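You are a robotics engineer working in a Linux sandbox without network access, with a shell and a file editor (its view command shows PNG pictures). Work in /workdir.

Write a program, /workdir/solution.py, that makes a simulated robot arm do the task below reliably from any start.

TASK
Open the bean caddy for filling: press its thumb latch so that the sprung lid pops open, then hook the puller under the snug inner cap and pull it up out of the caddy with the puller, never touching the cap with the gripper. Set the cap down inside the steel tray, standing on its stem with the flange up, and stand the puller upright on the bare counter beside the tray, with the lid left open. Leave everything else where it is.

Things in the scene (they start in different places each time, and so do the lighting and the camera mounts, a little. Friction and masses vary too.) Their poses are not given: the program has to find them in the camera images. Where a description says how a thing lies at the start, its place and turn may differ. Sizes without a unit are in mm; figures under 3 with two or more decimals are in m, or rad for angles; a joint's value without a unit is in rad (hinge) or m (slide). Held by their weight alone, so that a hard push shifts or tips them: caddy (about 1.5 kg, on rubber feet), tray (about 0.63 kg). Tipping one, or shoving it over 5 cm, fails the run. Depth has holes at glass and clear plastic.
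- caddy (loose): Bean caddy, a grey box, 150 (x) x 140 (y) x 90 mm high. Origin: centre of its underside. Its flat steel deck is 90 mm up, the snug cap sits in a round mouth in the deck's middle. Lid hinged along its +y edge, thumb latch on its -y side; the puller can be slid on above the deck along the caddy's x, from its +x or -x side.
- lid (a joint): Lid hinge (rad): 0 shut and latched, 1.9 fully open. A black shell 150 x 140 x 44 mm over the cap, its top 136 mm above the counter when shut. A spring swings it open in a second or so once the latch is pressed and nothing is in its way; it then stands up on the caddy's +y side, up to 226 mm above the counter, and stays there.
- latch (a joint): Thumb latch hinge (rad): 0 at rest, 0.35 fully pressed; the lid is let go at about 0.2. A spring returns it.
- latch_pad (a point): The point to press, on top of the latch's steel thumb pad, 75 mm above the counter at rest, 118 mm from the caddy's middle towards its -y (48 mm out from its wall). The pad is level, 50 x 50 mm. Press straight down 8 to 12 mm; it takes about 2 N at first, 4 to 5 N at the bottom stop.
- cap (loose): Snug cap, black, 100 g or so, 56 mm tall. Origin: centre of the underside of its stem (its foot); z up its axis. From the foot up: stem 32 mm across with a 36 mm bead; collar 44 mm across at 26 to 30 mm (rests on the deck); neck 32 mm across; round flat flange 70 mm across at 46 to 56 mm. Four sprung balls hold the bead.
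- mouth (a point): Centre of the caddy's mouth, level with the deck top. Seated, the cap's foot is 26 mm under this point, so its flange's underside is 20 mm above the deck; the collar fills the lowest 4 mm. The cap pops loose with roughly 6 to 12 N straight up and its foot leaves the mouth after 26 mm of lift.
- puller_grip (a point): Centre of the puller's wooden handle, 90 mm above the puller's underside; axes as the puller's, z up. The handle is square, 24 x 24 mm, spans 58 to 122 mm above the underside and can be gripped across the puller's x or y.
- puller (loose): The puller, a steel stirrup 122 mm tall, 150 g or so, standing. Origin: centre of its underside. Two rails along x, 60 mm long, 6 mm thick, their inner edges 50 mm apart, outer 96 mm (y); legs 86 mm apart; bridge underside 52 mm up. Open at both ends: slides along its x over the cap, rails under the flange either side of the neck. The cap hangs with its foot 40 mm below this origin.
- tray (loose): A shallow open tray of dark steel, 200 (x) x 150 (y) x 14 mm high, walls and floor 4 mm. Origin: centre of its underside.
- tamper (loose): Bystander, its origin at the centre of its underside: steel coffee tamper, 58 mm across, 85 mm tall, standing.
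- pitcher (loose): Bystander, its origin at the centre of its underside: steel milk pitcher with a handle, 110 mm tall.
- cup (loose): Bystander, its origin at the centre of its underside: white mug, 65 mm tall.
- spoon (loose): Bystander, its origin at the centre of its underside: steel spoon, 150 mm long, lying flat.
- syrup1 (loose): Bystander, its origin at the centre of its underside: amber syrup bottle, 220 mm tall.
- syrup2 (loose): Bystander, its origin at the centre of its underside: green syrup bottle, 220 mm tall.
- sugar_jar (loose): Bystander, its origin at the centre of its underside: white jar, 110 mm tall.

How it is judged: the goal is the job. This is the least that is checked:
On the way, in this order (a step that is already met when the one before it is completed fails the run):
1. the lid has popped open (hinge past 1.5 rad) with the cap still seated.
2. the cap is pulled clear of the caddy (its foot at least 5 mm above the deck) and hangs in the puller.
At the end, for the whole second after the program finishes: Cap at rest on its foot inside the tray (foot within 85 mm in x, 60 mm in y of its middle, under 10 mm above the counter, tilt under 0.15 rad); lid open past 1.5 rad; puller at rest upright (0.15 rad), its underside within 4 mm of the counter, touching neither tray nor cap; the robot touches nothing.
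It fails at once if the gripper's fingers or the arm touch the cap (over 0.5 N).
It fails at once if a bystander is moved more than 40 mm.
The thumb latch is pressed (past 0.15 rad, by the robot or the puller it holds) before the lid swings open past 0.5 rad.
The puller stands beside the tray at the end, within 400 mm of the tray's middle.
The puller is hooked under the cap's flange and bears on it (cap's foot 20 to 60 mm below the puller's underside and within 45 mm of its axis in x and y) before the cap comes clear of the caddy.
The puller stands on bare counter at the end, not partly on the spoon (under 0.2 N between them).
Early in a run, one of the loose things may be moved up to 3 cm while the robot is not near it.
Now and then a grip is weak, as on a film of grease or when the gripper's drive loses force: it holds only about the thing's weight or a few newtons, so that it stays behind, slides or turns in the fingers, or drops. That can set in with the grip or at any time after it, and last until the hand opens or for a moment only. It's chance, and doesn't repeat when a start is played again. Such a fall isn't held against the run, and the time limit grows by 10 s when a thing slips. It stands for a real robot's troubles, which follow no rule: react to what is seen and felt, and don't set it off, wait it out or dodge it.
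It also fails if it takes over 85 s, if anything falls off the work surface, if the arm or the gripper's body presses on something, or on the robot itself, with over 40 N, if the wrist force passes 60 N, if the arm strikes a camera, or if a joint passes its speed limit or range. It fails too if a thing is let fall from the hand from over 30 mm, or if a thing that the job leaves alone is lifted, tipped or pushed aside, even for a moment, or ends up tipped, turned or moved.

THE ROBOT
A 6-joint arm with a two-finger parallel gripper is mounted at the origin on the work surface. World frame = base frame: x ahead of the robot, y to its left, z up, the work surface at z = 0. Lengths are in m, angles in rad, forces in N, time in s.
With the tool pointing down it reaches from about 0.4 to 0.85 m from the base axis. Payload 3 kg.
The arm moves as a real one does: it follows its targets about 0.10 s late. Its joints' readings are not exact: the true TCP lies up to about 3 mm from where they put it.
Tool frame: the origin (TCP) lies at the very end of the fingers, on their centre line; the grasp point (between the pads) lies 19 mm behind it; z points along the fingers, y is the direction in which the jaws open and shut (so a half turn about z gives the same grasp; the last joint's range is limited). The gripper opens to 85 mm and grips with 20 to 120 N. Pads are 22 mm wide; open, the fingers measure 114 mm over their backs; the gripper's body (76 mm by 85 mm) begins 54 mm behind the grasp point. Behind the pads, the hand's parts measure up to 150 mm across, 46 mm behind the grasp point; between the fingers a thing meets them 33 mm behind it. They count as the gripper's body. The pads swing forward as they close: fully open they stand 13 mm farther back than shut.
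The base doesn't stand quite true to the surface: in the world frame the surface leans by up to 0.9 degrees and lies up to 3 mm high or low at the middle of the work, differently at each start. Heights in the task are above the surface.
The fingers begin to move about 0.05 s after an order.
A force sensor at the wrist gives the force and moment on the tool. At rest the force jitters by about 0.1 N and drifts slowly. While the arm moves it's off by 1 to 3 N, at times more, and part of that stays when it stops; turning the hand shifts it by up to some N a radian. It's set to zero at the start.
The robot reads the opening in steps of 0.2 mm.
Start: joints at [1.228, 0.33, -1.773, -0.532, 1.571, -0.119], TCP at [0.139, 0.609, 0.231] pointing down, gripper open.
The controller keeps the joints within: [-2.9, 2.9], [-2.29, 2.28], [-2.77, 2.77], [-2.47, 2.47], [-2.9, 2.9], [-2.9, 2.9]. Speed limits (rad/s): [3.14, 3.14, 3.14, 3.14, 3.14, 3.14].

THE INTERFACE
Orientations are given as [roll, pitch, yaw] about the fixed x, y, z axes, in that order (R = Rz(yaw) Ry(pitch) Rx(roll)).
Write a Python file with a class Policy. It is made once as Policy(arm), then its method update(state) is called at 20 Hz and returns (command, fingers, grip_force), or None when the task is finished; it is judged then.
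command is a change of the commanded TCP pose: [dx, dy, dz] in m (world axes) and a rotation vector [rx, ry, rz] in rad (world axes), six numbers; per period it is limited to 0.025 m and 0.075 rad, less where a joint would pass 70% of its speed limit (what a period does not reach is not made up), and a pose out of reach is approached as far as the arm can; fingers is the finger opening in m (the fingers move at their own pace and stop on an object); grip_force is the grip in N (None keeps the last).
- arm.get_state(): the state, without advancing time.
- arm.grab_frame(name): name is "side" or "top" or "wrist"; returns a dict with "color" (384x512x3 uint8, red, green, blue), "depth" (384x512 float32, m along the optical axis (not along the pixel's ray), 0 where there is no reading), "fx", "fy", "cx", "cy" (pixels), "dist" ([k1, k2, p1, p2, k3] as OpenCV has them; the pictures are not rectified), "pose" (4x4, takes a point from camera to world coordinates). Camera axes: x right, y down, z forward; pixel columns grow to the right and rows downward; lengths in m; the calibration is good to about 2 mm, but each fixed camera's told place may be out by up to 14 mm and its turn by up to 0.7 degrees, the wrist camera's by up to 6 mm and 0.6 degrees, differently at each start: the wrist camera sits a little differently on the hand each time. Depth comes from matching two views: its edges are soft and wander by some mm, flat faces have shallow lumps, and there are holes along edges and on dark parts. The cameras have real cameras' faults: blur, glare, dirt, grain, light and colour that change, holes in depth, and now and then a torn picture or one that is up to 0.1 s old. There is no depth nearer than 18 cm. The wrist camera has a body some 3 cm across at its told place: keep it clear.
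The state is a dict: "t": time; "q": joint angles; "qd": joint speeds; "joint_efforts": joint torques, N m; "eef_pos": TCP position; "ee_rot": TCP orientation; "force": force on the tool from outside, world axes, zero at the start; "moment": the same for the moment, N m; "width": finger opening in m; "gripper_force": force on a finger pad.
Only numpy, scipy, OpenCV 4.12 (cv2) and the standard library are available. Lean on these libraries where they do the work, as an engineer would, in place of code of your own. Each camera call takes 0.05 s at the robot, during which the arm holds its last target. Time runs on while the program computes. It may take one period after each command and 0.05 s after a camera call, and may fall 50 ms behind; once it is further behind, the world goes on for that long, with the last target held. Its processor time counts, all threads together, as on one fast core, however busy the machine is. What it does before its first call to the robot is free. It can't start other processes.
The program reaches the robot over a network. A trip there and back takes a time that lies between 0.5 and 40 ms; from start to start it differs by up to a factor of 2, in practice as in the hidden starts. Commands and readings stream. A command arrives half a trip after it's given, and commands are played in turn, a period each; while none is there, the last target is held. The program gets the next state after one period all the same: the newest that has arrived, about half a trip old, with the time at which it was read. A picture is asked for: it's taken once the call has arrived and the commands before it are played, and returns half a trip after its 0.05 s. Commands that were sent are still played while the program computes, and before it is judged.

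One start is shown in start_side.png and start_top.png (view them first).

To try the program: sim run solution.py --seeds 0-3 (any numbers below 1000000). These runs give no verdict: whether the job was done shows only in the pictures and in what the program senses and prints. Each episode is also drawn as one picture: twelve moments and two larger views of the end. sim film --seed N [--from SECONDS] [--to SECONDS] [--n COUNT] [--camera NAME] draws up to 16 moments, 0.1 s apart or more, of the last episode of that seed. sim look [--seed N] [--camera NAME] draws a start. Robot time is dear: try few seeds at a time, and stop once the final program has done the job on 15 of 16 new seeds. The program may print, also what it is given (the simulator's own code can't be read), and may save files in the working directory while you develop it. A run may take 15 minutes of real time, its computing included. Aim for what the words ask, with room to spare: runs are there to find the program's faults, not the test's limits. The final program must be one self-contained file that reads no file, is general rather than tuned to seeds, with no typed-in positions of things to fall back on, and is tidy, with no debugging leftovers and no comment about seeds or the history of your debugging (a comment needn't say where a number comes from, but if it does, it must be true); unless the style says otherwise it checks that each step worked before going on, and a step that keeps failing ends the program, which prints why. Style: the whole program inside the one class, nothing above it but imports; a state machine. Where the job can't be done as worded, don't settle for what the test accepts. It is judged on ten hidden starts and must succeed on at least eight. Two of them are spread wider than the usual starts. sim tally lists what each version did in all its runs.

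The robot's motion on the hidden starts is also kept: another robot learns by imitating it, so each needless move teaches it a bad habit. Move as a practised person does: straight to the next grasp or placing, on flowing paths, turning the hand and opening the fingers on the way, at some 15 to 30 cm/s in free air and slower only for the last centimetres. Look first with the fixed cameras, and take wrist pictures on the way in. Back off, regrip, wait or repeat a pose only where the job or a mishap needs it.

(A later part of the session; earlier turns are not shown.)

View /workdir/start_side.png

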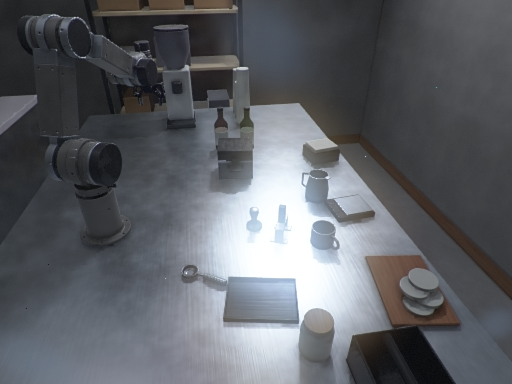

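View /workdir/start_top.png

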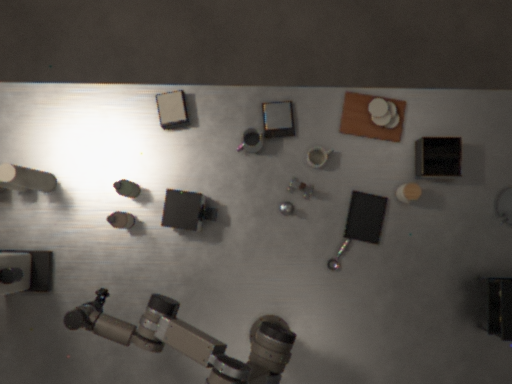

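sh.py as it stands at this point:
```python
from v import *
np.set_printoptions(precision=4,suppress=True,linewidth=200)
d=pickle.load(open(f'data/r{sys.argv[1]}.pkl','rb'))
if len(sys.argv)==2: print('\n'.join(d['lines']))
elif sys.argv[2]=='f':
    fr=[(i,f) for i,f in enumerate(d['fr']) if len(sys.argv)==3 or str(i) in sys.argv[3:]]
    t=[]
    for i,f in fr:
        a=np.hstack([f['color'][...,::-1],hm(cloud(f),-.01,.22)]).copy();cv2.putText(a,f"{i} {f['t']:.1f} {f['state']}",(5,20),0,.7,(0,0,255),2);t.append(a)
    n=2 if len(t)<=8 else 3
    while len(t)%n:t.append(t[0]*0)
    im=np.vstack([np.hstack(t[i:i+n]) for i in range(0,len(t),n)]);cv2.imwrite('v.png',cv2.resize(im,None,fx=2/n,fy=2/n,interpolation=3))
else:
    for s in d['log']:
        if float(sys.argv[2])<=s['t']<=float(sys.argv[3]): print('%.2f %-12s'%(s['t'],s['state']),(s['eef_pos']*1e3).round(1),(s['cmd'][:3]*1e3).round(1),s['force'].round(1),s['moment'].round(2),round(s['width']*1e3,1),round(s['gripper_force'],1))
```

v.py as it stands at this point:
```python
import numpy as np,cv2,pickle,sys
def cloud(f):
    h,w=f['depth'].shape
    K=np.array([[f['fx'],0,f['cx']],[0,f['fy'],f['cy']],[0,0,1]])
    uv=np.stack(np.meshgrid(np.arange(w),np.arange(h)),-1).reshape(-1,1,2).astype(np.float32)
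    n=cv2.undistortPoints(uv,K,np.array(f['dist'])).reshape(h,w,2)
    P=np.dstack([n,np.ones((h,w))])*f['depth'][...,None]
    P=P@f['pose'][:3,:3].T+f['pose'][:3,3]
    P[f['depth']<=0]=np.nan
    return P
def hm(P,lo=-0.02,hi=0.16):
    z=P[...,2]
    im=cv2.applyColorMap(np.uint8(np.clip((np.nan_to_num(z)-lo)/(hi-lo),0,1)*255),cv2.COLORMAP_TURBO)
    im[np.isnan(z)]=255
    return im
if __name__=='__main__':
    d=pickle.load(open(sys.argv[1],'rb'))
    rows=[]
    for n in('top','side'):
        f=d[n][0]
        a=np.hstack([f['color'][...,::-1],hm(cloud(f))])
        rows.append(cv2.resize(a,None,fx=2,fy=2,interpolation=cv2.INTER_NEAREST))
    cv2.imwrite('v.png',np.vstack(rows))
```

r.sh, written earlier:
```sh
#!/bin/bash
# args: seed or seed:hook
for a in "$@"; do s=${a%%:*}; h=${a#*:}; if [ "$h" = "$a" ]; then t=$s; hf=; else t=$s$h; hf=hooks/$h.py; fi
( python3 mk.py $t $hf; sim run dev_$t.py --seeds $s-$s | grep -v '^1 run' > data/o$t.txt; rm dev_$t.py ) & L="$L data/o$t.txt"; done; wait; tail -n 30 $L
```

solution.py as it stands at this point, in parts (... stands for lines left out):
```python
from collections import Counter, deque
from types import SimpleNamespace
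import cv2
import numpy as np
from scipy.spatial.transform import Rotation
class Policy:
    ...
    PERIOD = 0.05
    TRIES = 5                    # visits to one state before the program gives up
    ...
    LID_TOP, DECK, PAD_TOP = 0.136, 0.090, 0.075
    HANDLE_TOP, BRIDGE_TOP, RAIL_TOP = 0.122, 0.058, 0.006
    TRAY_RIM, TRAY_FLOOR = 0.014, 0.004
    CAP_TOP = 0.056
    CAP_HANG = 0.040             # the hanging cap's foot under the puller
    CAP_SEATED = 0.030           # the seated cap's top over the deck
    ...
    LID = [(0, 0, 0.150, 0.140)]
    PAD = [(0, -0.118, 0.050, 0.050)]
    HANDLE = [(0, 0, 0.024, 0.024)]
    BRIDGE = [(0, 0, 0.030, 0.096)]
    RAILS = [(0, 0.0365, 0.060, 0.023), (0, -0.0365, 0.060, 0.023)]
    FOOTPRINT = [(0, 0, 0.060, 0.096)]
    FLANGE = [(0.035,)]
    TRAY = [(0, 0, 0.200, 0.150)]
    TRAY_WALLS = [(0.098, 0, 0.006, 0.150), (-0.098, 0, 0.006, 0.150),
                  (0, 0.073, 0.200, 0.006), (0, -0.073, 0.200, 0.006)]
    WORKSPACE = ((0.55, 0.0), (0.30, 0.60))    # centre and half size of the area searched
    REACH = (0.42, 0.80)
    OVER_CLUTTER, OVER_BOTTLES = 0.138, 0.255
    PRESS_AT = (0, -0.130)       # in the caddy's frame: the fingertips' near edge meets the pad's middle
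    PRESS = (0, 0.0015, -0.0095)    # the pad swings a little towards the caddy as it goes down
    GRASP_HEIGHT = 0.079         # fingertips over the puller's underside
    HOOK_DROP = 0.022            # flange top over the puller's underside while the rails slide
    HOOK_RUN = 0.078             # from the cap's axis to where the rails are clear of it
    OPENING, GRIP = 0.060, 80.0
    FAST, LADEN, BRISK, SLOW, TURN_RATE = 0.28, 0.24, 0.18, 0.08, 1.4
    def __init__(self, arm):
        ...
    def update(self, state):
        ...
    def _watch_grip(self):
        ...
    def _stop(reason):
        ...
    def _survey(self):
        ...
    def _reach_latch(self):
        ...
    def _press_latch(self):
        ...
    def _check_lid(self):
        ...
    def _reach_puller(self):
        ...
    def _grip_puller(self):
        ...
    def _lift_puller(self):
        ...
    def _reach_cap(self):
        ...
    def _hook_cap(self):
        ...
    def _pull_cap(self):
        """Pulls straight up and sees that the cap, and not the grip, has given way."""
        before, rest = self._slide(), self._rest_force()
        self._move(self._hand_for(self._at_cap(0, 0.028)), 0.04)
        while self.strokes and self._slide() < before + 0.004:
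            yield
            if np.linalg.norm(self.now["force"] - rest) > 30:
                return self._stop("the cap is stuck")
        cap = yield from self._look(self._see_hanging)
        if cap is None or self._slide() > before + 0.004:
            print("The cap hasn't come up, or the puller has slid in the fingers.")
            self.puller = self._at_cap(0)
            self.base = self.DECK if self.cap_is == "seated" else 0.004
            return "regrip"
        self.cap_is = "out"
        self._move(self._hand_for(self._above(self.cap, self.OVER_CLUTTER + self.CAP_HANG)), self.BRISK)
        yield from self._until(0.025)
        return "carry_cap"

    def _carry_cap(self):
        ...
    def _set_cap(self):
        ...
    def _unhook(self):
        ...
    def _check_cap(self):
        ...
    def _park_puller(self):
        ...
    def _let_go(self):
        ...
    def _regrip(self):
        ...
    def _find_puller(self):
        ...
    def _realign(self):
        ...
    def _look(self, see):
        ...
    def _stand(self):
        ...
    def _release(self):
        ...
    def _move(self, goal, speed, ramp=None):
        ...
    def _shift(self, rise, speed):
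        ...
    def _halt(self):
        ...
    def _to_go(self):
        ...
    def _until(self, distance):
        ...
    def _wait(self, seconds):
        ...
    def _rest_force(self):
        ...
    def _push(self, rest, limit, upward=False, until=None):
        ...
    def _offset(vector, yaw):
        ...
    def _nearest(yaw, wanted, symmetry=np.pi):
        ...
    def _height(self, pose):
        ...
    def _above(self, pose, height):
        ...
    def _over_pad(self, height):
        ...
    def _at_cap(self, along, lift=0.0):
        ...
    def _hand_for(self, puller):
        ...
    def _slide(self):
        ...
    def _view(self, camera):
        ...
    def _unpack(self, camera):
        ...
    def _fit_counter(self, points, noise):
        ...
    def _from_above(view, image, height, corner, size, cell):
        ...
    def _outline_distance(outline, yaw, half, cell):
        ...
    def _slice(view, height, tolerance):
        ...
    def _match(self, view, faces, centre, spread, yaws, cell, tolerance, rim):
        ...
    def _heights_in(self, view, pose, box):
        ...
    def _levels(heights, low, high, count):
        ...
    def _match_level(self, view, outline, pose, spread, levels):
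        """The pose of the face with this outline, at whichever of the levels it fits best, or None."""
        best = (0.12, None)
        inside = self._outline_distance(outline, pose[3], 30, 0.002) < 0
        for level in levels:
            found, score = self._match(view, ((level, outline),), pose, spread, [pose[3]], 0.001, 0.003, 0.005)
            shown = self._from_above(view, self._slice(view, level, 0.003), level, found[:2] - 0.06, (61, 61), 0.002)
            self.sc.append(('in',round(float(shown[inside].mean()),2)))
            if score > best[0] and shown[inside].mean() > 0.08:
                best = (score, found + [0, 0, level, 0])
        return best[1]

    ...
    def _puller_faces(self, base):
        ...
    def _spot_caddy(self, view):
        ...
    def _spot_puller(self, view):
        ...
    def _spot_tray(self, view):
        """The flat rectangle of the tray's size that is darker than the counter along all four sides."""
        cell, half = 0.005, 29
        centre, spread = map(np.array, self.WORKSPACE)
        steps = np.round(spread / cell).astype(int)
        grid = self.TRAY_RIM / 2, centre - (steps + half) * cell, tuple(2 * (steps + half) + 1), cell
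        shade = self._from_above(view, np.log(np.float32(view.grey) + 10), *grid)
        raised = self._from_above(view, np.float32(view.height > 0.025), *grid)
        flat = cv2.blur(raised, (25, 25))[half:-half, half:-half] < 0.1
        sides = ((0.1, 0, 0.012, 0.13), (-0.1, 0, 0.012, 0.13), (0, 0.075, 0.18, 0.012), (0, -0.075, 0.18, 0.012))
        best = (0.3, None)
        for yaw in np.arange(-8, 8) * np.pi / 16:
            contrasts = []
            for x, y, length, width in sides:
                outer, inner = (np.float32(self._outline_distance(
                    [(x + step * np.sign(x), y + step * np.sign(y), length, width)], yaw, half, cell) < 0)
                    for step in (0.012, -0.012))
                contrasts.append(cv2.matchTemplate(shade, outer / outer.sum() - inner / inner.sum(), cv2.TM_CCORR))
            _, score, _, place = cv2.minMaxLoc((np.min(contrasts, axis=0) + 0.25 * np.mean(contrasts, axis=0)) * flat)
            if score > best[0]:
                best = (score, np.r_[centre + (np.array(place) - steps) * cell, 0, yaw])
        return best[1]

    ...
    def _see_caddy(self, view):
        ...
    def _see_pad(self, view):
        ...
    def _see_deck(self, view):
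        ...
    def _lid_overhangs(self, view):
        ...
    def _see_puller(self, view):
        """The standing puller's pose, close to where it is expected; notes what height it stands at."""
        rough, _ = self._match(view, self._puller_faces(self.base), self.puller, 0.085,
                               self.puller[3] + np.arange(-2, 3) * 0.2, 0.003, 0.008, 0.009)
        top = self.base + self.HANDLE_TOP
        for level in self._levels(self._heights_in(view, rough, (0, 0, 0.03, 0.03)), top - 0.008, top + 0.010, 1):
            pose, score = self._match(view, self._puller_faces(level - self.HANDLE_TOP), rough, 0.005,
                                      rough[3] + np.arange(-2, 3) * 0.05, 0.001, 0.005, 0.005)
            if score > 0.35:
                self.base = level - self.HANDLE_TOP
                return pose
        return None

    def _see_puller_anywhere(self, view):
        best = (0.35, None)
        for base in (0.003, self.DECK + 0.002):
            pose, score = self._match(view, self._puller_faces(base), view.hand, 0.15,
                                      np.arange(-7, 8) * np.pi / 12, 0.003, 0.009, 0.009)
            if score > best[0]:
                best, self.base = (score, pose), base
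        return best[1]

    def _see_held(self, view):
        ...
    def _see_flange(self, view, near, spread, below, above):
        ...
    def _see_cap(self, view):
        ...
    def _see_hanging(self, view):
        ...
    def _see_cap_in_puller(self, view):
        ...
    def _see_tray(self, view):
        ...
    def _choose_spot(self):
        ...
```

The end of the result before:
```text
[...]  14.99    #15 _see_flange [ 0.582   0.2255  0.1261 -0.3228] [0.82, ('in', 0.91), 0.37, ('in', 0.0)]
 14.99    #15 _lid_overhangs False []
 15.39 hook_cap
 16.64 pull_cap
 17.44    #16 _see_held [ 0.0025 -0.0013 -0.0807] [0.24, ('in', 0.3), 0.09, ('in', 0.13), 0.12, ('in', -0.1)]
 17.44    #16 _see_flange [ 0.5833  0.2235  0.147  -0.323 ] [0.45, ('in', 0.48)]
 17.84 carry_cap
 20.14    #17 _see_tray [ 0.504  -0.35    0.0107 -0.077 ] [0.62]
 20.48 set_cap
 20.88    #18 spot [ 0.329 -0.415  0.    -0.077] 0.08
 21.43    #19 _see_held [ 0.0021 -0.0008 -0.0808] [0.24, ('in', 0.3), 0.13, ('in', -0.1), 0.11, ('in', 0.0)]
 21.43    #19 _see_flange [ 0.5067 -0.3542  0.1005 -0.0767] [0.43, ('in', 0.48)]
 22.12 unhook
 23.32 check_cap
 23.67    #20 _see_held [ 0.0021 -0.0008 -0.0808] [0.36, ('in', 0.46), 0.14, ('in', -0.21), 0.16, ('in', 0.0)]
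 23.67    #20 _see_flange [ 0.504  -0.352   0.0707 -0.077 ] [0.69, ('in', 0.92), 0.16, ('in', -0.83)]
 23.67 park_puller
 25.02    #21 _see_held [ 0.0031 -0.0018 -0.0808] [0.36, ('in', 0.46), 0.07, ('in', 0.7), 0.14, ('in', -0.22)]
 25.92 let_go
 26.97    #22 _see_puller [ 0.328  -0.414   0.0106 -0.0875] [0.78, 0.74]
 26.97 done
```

```bash
cd /workdir; python3 sh.py 20carry f 11 12 13 14 15 25 26 30; python3 sh.py 21transit 8.8 9.8; sim film --seed 20 --from 14.4 --to 15.3 --n 9
```

View /workdir/v.png

```text
8.83 grip_puller  [ 655.6 -102.5   82.5] [ 655.  -103.    81.1] [ 0.1 -0.6 -0.1] [ 0. -0.  0.] 29.2 0.0
8.88 lift_puller  [ 655.7 -102.8   82.6] [ 655.  -103.    81.6] [ 1.3 -1.   4.4] [-0.07 -0.12  0.  ] 23.1 78.8
8.93 lift_puller  [ 655.8 -102.8   82.6] [ 655.  -103.    83.5] [0.1 0.2 2.6] [ 0.02  0.12 -0.01] 23.1 78.1
8.98 lift_puller  [ 655.8 -102.9   82.6] [ 655.  -103.    87.9] [0.3 0.6 2.8] [ 0.04  0.08 -0.01] 23.1 78.1
9.03 lift_puller  [ 655.7 -102.9   82.6] [ 655.  -103.    94.5] [0.3 0.4 2.7] [ 0.04  0.08 -0.02] 23.1 78.1
9.08 lift_puller  [ 655.7 -103.    82.6] [ 655.  -103.   102.7] [0.6 0.3 2.4] [ 0.04  0.06 -0.01] 23.1 78.1
9.13 lift_puller  [ 654.9 -102.8   83.6] [ 655.  -103.   111.4] [ 0.3 -0.2 -3. ] [-0.   -0.03 -0.01] 23.1 78.3
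9.18 lift_puller  [ 653.4 -102.4   87.2] [ 655. -103.  120.] [ 0.6  0.7 -2.9] [ 0.    0.01 -0.01] 23.1 78.3
9.23 lift_puller  [ 652.1 -102.1   93.1] [ 655.  -103.   128.7] [ 0.4  0.7 -2.2] [-0.01 -0.04  0.01] 23.1 78.3
9.28 lift_puller  [ 651.1 -101.8  100.2] [ 655.  -103.   137.3] [-0.5 -0.4 -2.2] [-0.02  0.03  0.01] 23.1 78.4
9.33 lift_puller  [ 651.1 -101.8  108.6] [ 655. -103.  146.] [-0.  -0.3 -1. ] [-0.01 -0.01  0.  ] 23.5 42.7
9.47 lift_puller  [ 652.  -102.1  128.9] [ 655.  -103.   155.6] [ 0.3 -0.3  1.2] [0.01 0.   0.02] 23.9 7.6
9.61 find_puller  [ 653.3 -102.4  141.1] [ 655. -103.  156.] [ 0.8 -0.2  0.8] [ 0.01 -0.02  0.02] 10.0 0.0
9.66 find_puller  [ 653.8 -102.6  144.1] [ 655.  -103.   158.1] [ 0.8 -0.1 -1.5] [-0.01 -0.03 -0.  ] 2.0 0.0
9.71 find_puller  [ 653.8 -102.6  149.2] [ 655.  -103.   162.5] [ 0.7 -0.1  0.4] [-0.    0.01  0.  ] 0.0 0.0
9.76 find_puller  [ 654.4 -102.7  153.7] [ 655.  -103.   169.3] [-0.   0.   0.8] [-0.01 -0.03 -0.  ] 0.0 0.0
picture: /workdir/pics/part_0_20.png
```

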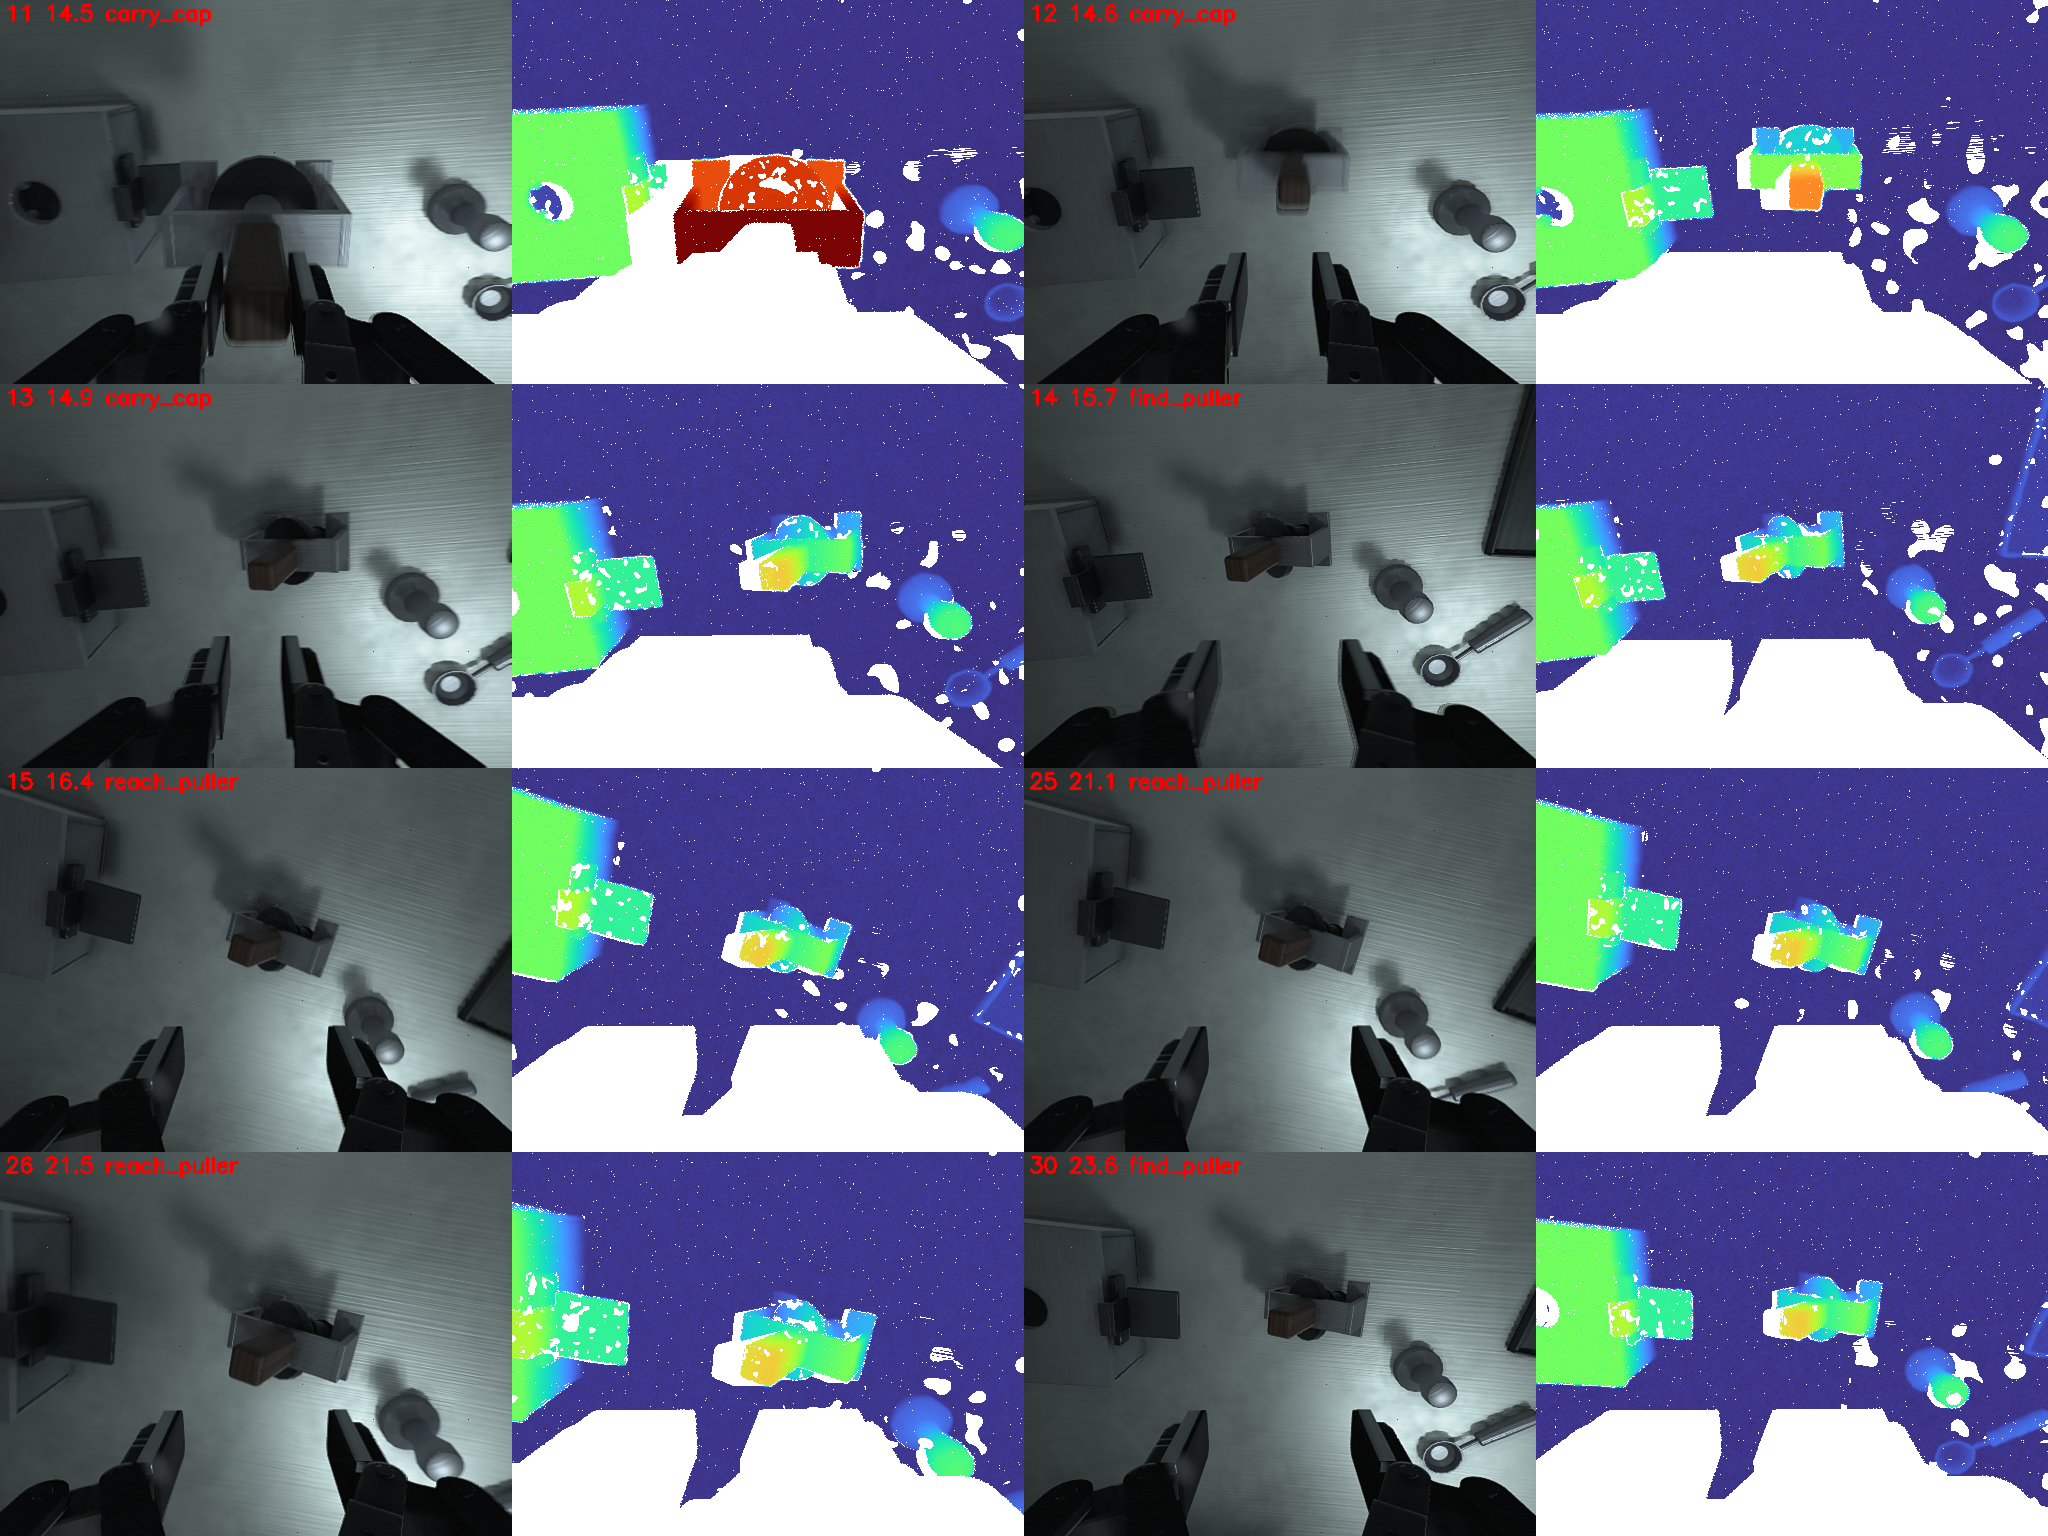

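```bash
cd /workdir; python3 - <<'E'
s=open('solution.py').read()
def rep(a,b):
    global s
    assert s.count(a)==1,a
    s=s.replace(a,b)
rep("""            self.sc.append(('in',round(float(shown[inside].mean()),2)))
""","")
a=s.index("        before, rest = self._slide(), self._rest_force()");b=s.index('        self.cap_is = "out"\n')
s=s[:a]+'''        allowed, rest = self._slide() + 0.004, self._rest_force()
        self._move(self._hand_for(self._at_cap(0, 0.028)), 0.04)
        while self.strokes and self._slide() < allowed:
            yield
            if np.linalg.norm(self.now["force"] - rest) > 30:
                return self._stop("the cap is stuck")
        hangs = False
        for _ in range(3):
            if not hangs and self._slide() < allowed:
                hangs = self._see_hanging(self._view("wrist")) is not None
        if not hangs or self._slide() >= allowed:
            print("The cap hasn't come up, or the puller has slid in the fingers.")
            self.puller = self._at_cap(0)
            self.base = self.DECK if self.cap_is == "seated" else self.TRAY_FLOOR
            return "regrip"
'''+s[b:]
rep('''            if score > 0.35:
                self.base = level''','''            if score > (0.25 if self.visits["find_puller"] else 0.4):    # a fallen puller may lean
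                self.base = level''')
rep("best = (0.35, None)\n        for base","best = (0.3, None)\n        for base")
open('solution.py','w').write(s)
E
./r.sh 20:carry 24:set 25:unhook 26:park; for t in 20carry 24set 25unhook 26park; do echo $t; python3 sh.py $t | grep -v spot_ | awk '$1>13.5'; done
```

```bash
cd /workdir; cat > sp.py <<'E'
from v import *
ims=[]
for t in sys.argv[1:]:
    d=pickle.load(open(f'data/r{t}.pkl','rb'));L=d['log']
    T=np.array([l['t'] for l in L]);P=np.array([l['eef_pos'] for l in L]);v=np.linalg.norm(np.diff(P,axis=0),axis=1)/np.diff(T)
    im=np.full((400,1900,3),255,'u1');X=lambda t:np.int32(t*80+20)
    for y in(.1,.2,.3):cv2.line(im,(0,int(390-y*1100)),(1900,int(390-y*1100)),(220,220,220))
    cv2.polylines(im,[np.c_[X(T[1:]),np.int32(390-v*1100)]],0,(0,0,200),2);cv2.polylines(im,[np.c_[X(T),np.int32(390-P[:,2]*1100)]],0,(200,0,0),1)
    for f in d['fr']:cv2.circle(im,(int(X(f['t'])),392),4,(0,150,0),-1)
    p=None;k=0
    for l in L:
        if l['state']!=p:p=l['state'];k+=1;cv2.putText(im,p,(int(X(l['t'])),15+k%3*14),0,.45,(0,0,0));cv2.line(im,(int(X(l['t'])),0),(int(X(l['t'])),400),(200,200,200))
    ims.append(im)
cv2.imwrite('v.png',np.vstack(ims))
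E
python3 sp.py 10 17
```

View /workdir/v.png

```text
==> data/o20carry.txt <==
seed 20: ran (30.33 s)
  peaks (forces smoothed over 0.04 s; joint_speed as a share of its limit): {'wrist_N': 12.1, 'joint_speed': 0.55}
  printed:
    The puller has slipped out of the fingers.
    Done: the lid is open, the cap stands in the tray and the puller beside it.
seed 20 drawn, picture: /workdir/pics/film_24_20.png

==> data/o24set.txt <==
seed 24: ran (32.38 s)
  peaks (forces smoothed over 0.04 s; joint_speed as a share of its limit): {'wrist_N': 10.88, 'joint_speed': 0.55}
  printed:
    The puller has slipped out of the fingers.
    Done: the lid is open, the cap stands in the tray and the puller beside it.
seed 24 drawn, picture: /workdir/pics/film_23_24.png

==> data/o25unhook.txt <==
seed 25: ran (25.48 s)
  peaks (forces smoothed over 0.04 s; joint_speed as a share of its limit): {'wrist_N': 9.25, 'joint_speed': 0.43}
  printed:
    The puller has slipped out of the fingers.
    Stopped: the puller isn't to be seen standing upright.
seed 25 drawn, picture: /workdir/pics/film_22_25.png

==> data/o26park.txt <==
seed 26: ran (23.97 s)
  peaks (forces smoothed over 0.04 s; joint_speed as a share of its limit): {'wrist_N': 13.11, 'joint_speed': 0.33}
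  printed:
    The puller has slipped out of the fingers.
    Stopped: the puller isn't to be seen standing upright.
seed 26 drawn, picture: /workdir/pics/film_25_26.png
20carry
 14.41    #11 _see_held [ 0.001   0.     -0.0864] [0.23, 0.16, 0.13]
 14.54    #12 _see_held None []
 14.78    #13 _see_held None []
 14.90 find_puller
 15.55    #14 _see_puller_anywhere [0.5162 0.0925 0.0019 0.0085] [0.67, 0.16]
 15.55 reach_puller
 16.02    #15 _see_puller [0.5172 0.0915 0.0018 0.0264] [0.67, 0.72]
 16.45    #16 _see_puller [0.5182 0.0915 0.0016 0.0336] [0.66, 0.69]
 17.18 grip_puller
 17.52 realign
 17.77    #17 _see_held [-0.001   0.     -0.0812] [-0.0, 0.25, 0.11]
 17.77    #17 _see_flange [0.5229 0.0884 0.0579 0.0334] [0.2, 0.17]
 17.77    #17 _see_cap_in_puller [0.5229 0.0884 0.0579 0.0334] [0.2, 0.17]
 18.65 hook_cap
 19.00 pull_cap
 19.80    #18 _see_held [-0.001  -0.001  -0.0811] [0.23, 0.12, 0.15]
 19.80    #18 _see_flange [0.5238 0.0897 0.0787 0.0339] [0.41]
 20.52 carry_cap
 22.02    #19 _see_tray [ 0.561  -0.281   0.0044 -0.1233] [0.57]
 22.31 set_cap
 22.69    #20 spot [ 0.381  -0.401   0.     -0.1233] 0.08
 23.24    #21 _see_held [-0.0009 -0.0011 -0.0813] [0.23, 0.13, 0.12]
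 23.24    #21 _see_flange [ 0.5635 -0.2818  0.0936 -0.1231] [0.4]
 23.93 unhook
 25.12 check_cap
 25.48    #22 _see_held [-0.001  -0.0001 -0.0813] [0.37, 0.13, 0.15]
 25.48    #22 _see_flange [ 0.562  -0.279   0.0653 -0.1233] [0.69, 0.18]
 25.48 park_puller
 27.06    #23 _see_held [-0.0009 -0.0011 -0.0812] [0.35, 0.1, 0.15]
 27.94 let_go
 28.94    #24 _see_puller [ 0.381  -0.4     0.005  -0.1197] [0.71, 0.64]
 28.94 done
24set
 15.92    #12 _see_tray [ 0.544  -0.316  -0.0066 -0.0479] [0.65]
 16.30 set_cap
 16.68    #13 spot [ 0.384  -0.386   0.     -0.0479] 0.08
 17.23    #14 _see_held [-0.0002  0.005  -0.0888] [0.24, 0.13, 0.12]
 17.37    #15 _see_held [ 0.0017  0.0071 -0.1319] [0.29, 0.24, 0.09]
 17.59    #16 _see_held [ 0.0058  0.0053 -0.1344] [0.33, 0.1]
 17.73 find_puller
 18.98    #17 _see_puller_anywhere [ 0.5493 -0.3177 -0.0057 -0.0116] [0.69, 0.17]
 18.98 reach_puller
 19.46    #18 _see_puller [ 0.5483 -0.3177 -0.0057 -0.0352] [0.7, 0.71]
 19.89    #19 _see_puller [ 0.5483 -0.3187 -0.0058 -0.0321] [0.69, 0.72]
 20.62 grip_puller
 20.98 realign
 21.23    #20 _see_held [-0.0001  0.004  -0.0809] [0.36, 0.07, 0.14]
 21.23    #20 _see_flange [ 0.5362 -0.3202  0.0538 -0.0318] [0.22, 0.16]
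 21.23    #20 _see_cap_in_puller [ 0.5362 -0.3202  0.0538 -0.0318] [0.22, 0.16]
 22.15 hook_cap
 22.55 pull_cap
 23.35    #21 _see_held [-0.0001  0.004  -0.08  ] [0.24, 0.13, 0.14]
 23.35    #21 _see_flange [ 0.5348 -0.3177  0.0747 -0.0321] [0.42]
 24.08    #22 _see_tray [ 0.541  -0.316  -0.0057 -0.0376] [0.43]
 24.08 carry_cap
 24.22 set_cap
 24.60    #23 spot [ 0.591  -0.161   0.     -0.0376] 0.08
 25.15    #24 _see_held [-0.0001  0.003  -0.0797] [0.23, 0.16]
 25.15    #24 _see_flange [ 0.5399 -0.3172  0.0852 -0.0385] [0.41]
 25.88 unhook
 27.08 check_cap
 27.43    #25 _see_held [-0.0002  0.004  -0.0808] [0.38, 0.14, 0.16]
 27.43    #25 _see_flange [ 0.539  -0.313   0.0548 -0.0376] [0.75, 0.21]
 27.43 park_puller
 29.16    #26 _see_held [-0.0001  0.004  -0.081 ] [0.37, 0.09, 0.16]
 29.99 let_go
 30.99    #27 _see_puller [ 0.592  -0.16   -0.0034 -0.0312] [0.74, 0.72]
 30.99 done
25unhook
 15.82    #11 _see_tray [ 0.431  -0.315   0.004   0.2622] [0.56]
 16.17 set_cap
 16.56    #12 spot [ 0.326  -0.5     0.      0.2622] 0.08
 17.11    #13 _see_held [ 0.0008  0.0029 -0.0806] [0.24, 0.13]
 17.11    #13 _see_flange [ 0.4351 -0.3192  0.0945  0.2619] [0.42]
 17.80 unhook
 18.40    #14 _see_held [ 0.0017  0.0026 -0.0853] [0.14, 0.1, 0.11]
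 18.54    #15 _see_held [ 0.0147 -0.0226 -0.1206] [0.13, 0.08, 0.1]
 18.79    #16 _see_held [ 0.011  -0.0206 -0.1258] [0.13]
 18.94    #17 _see_held [ 0.0089 -0.021  -0.1323] [0.14]
 19.08    #18 _see_held [ 0.0079 -0.0208 -0.1362] [0.18]
 19.38 find_puller
 20.57    #19 _see_puller_anywhere [ 0.3711 -0.3049  0.0063  0.3186] [0.31, 0.14]
 20.57 reach_puller
 21.07    #20 _see_puller None [0.16]
 21.32    #21 _see_puller None [0.16]
 21.57    #22 _see_puller None [0.17]
 21.81    #23 _see_puller None [0.18]
 22.05 find_puller
 23.00    #24 _see_puller_anywhere None [0.18, 0.14]
 23.24    #25 _see_puller_anywhere None [0.18, 0.14]
 23.49    #26 _see_puller_anywhere None [0.2, 0.14]
 23.74    #27 _see_puller_anywhere None [0.17, 0.13]
 23.98 stopped
26park
 13.86 carry_cap
 15.66    #11 _see_tray [ 0.606  -0.341  -0.0004 -0.0849] [0.59]
 16.04 set_cap
 16.43    #12 spot [ 0.431  -0.411   0.     -0.0849] 0.08
 16.98    #13 _see_held [ 0.0019  0.0012 -0.0806] [0.24, 0.14]
 16.98    #13 _see_flange [ 0.6074 -0.3424  0.089  -0.0846] [0.42]
 17.67 unhook
 18.87 check_cap
 19.22    #14 _see_held [ 0.0009  0.0011 -0.0805] [0.36, 0.14, 0.15]
 19.22    #14 _see_flange [ 0.604  -0.342   0.0609 -0.0849] [0.73, 0.19]
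 19.22 park_puller
 19.85    #15 _see_held [ 0.0009  0.0011 -0.0871] [0.36, 0.12, 0.14]
 19.98    #16 _see_held None [0.13]
 20.22    #17 _see_held None []
 20.35 find_puller
 21.55    #18 _see_puller_anywhere None [0.22, 0.14]
 21.78    #19 _see_puller_anywhere None [0.26, 0.2]
 22.02    #20 _see_puller_anywhere None [0.28, 0.18]
 22.25    #21 _see_puller_anywhere None [0.18, 0.15]
 22.49 stopped
```

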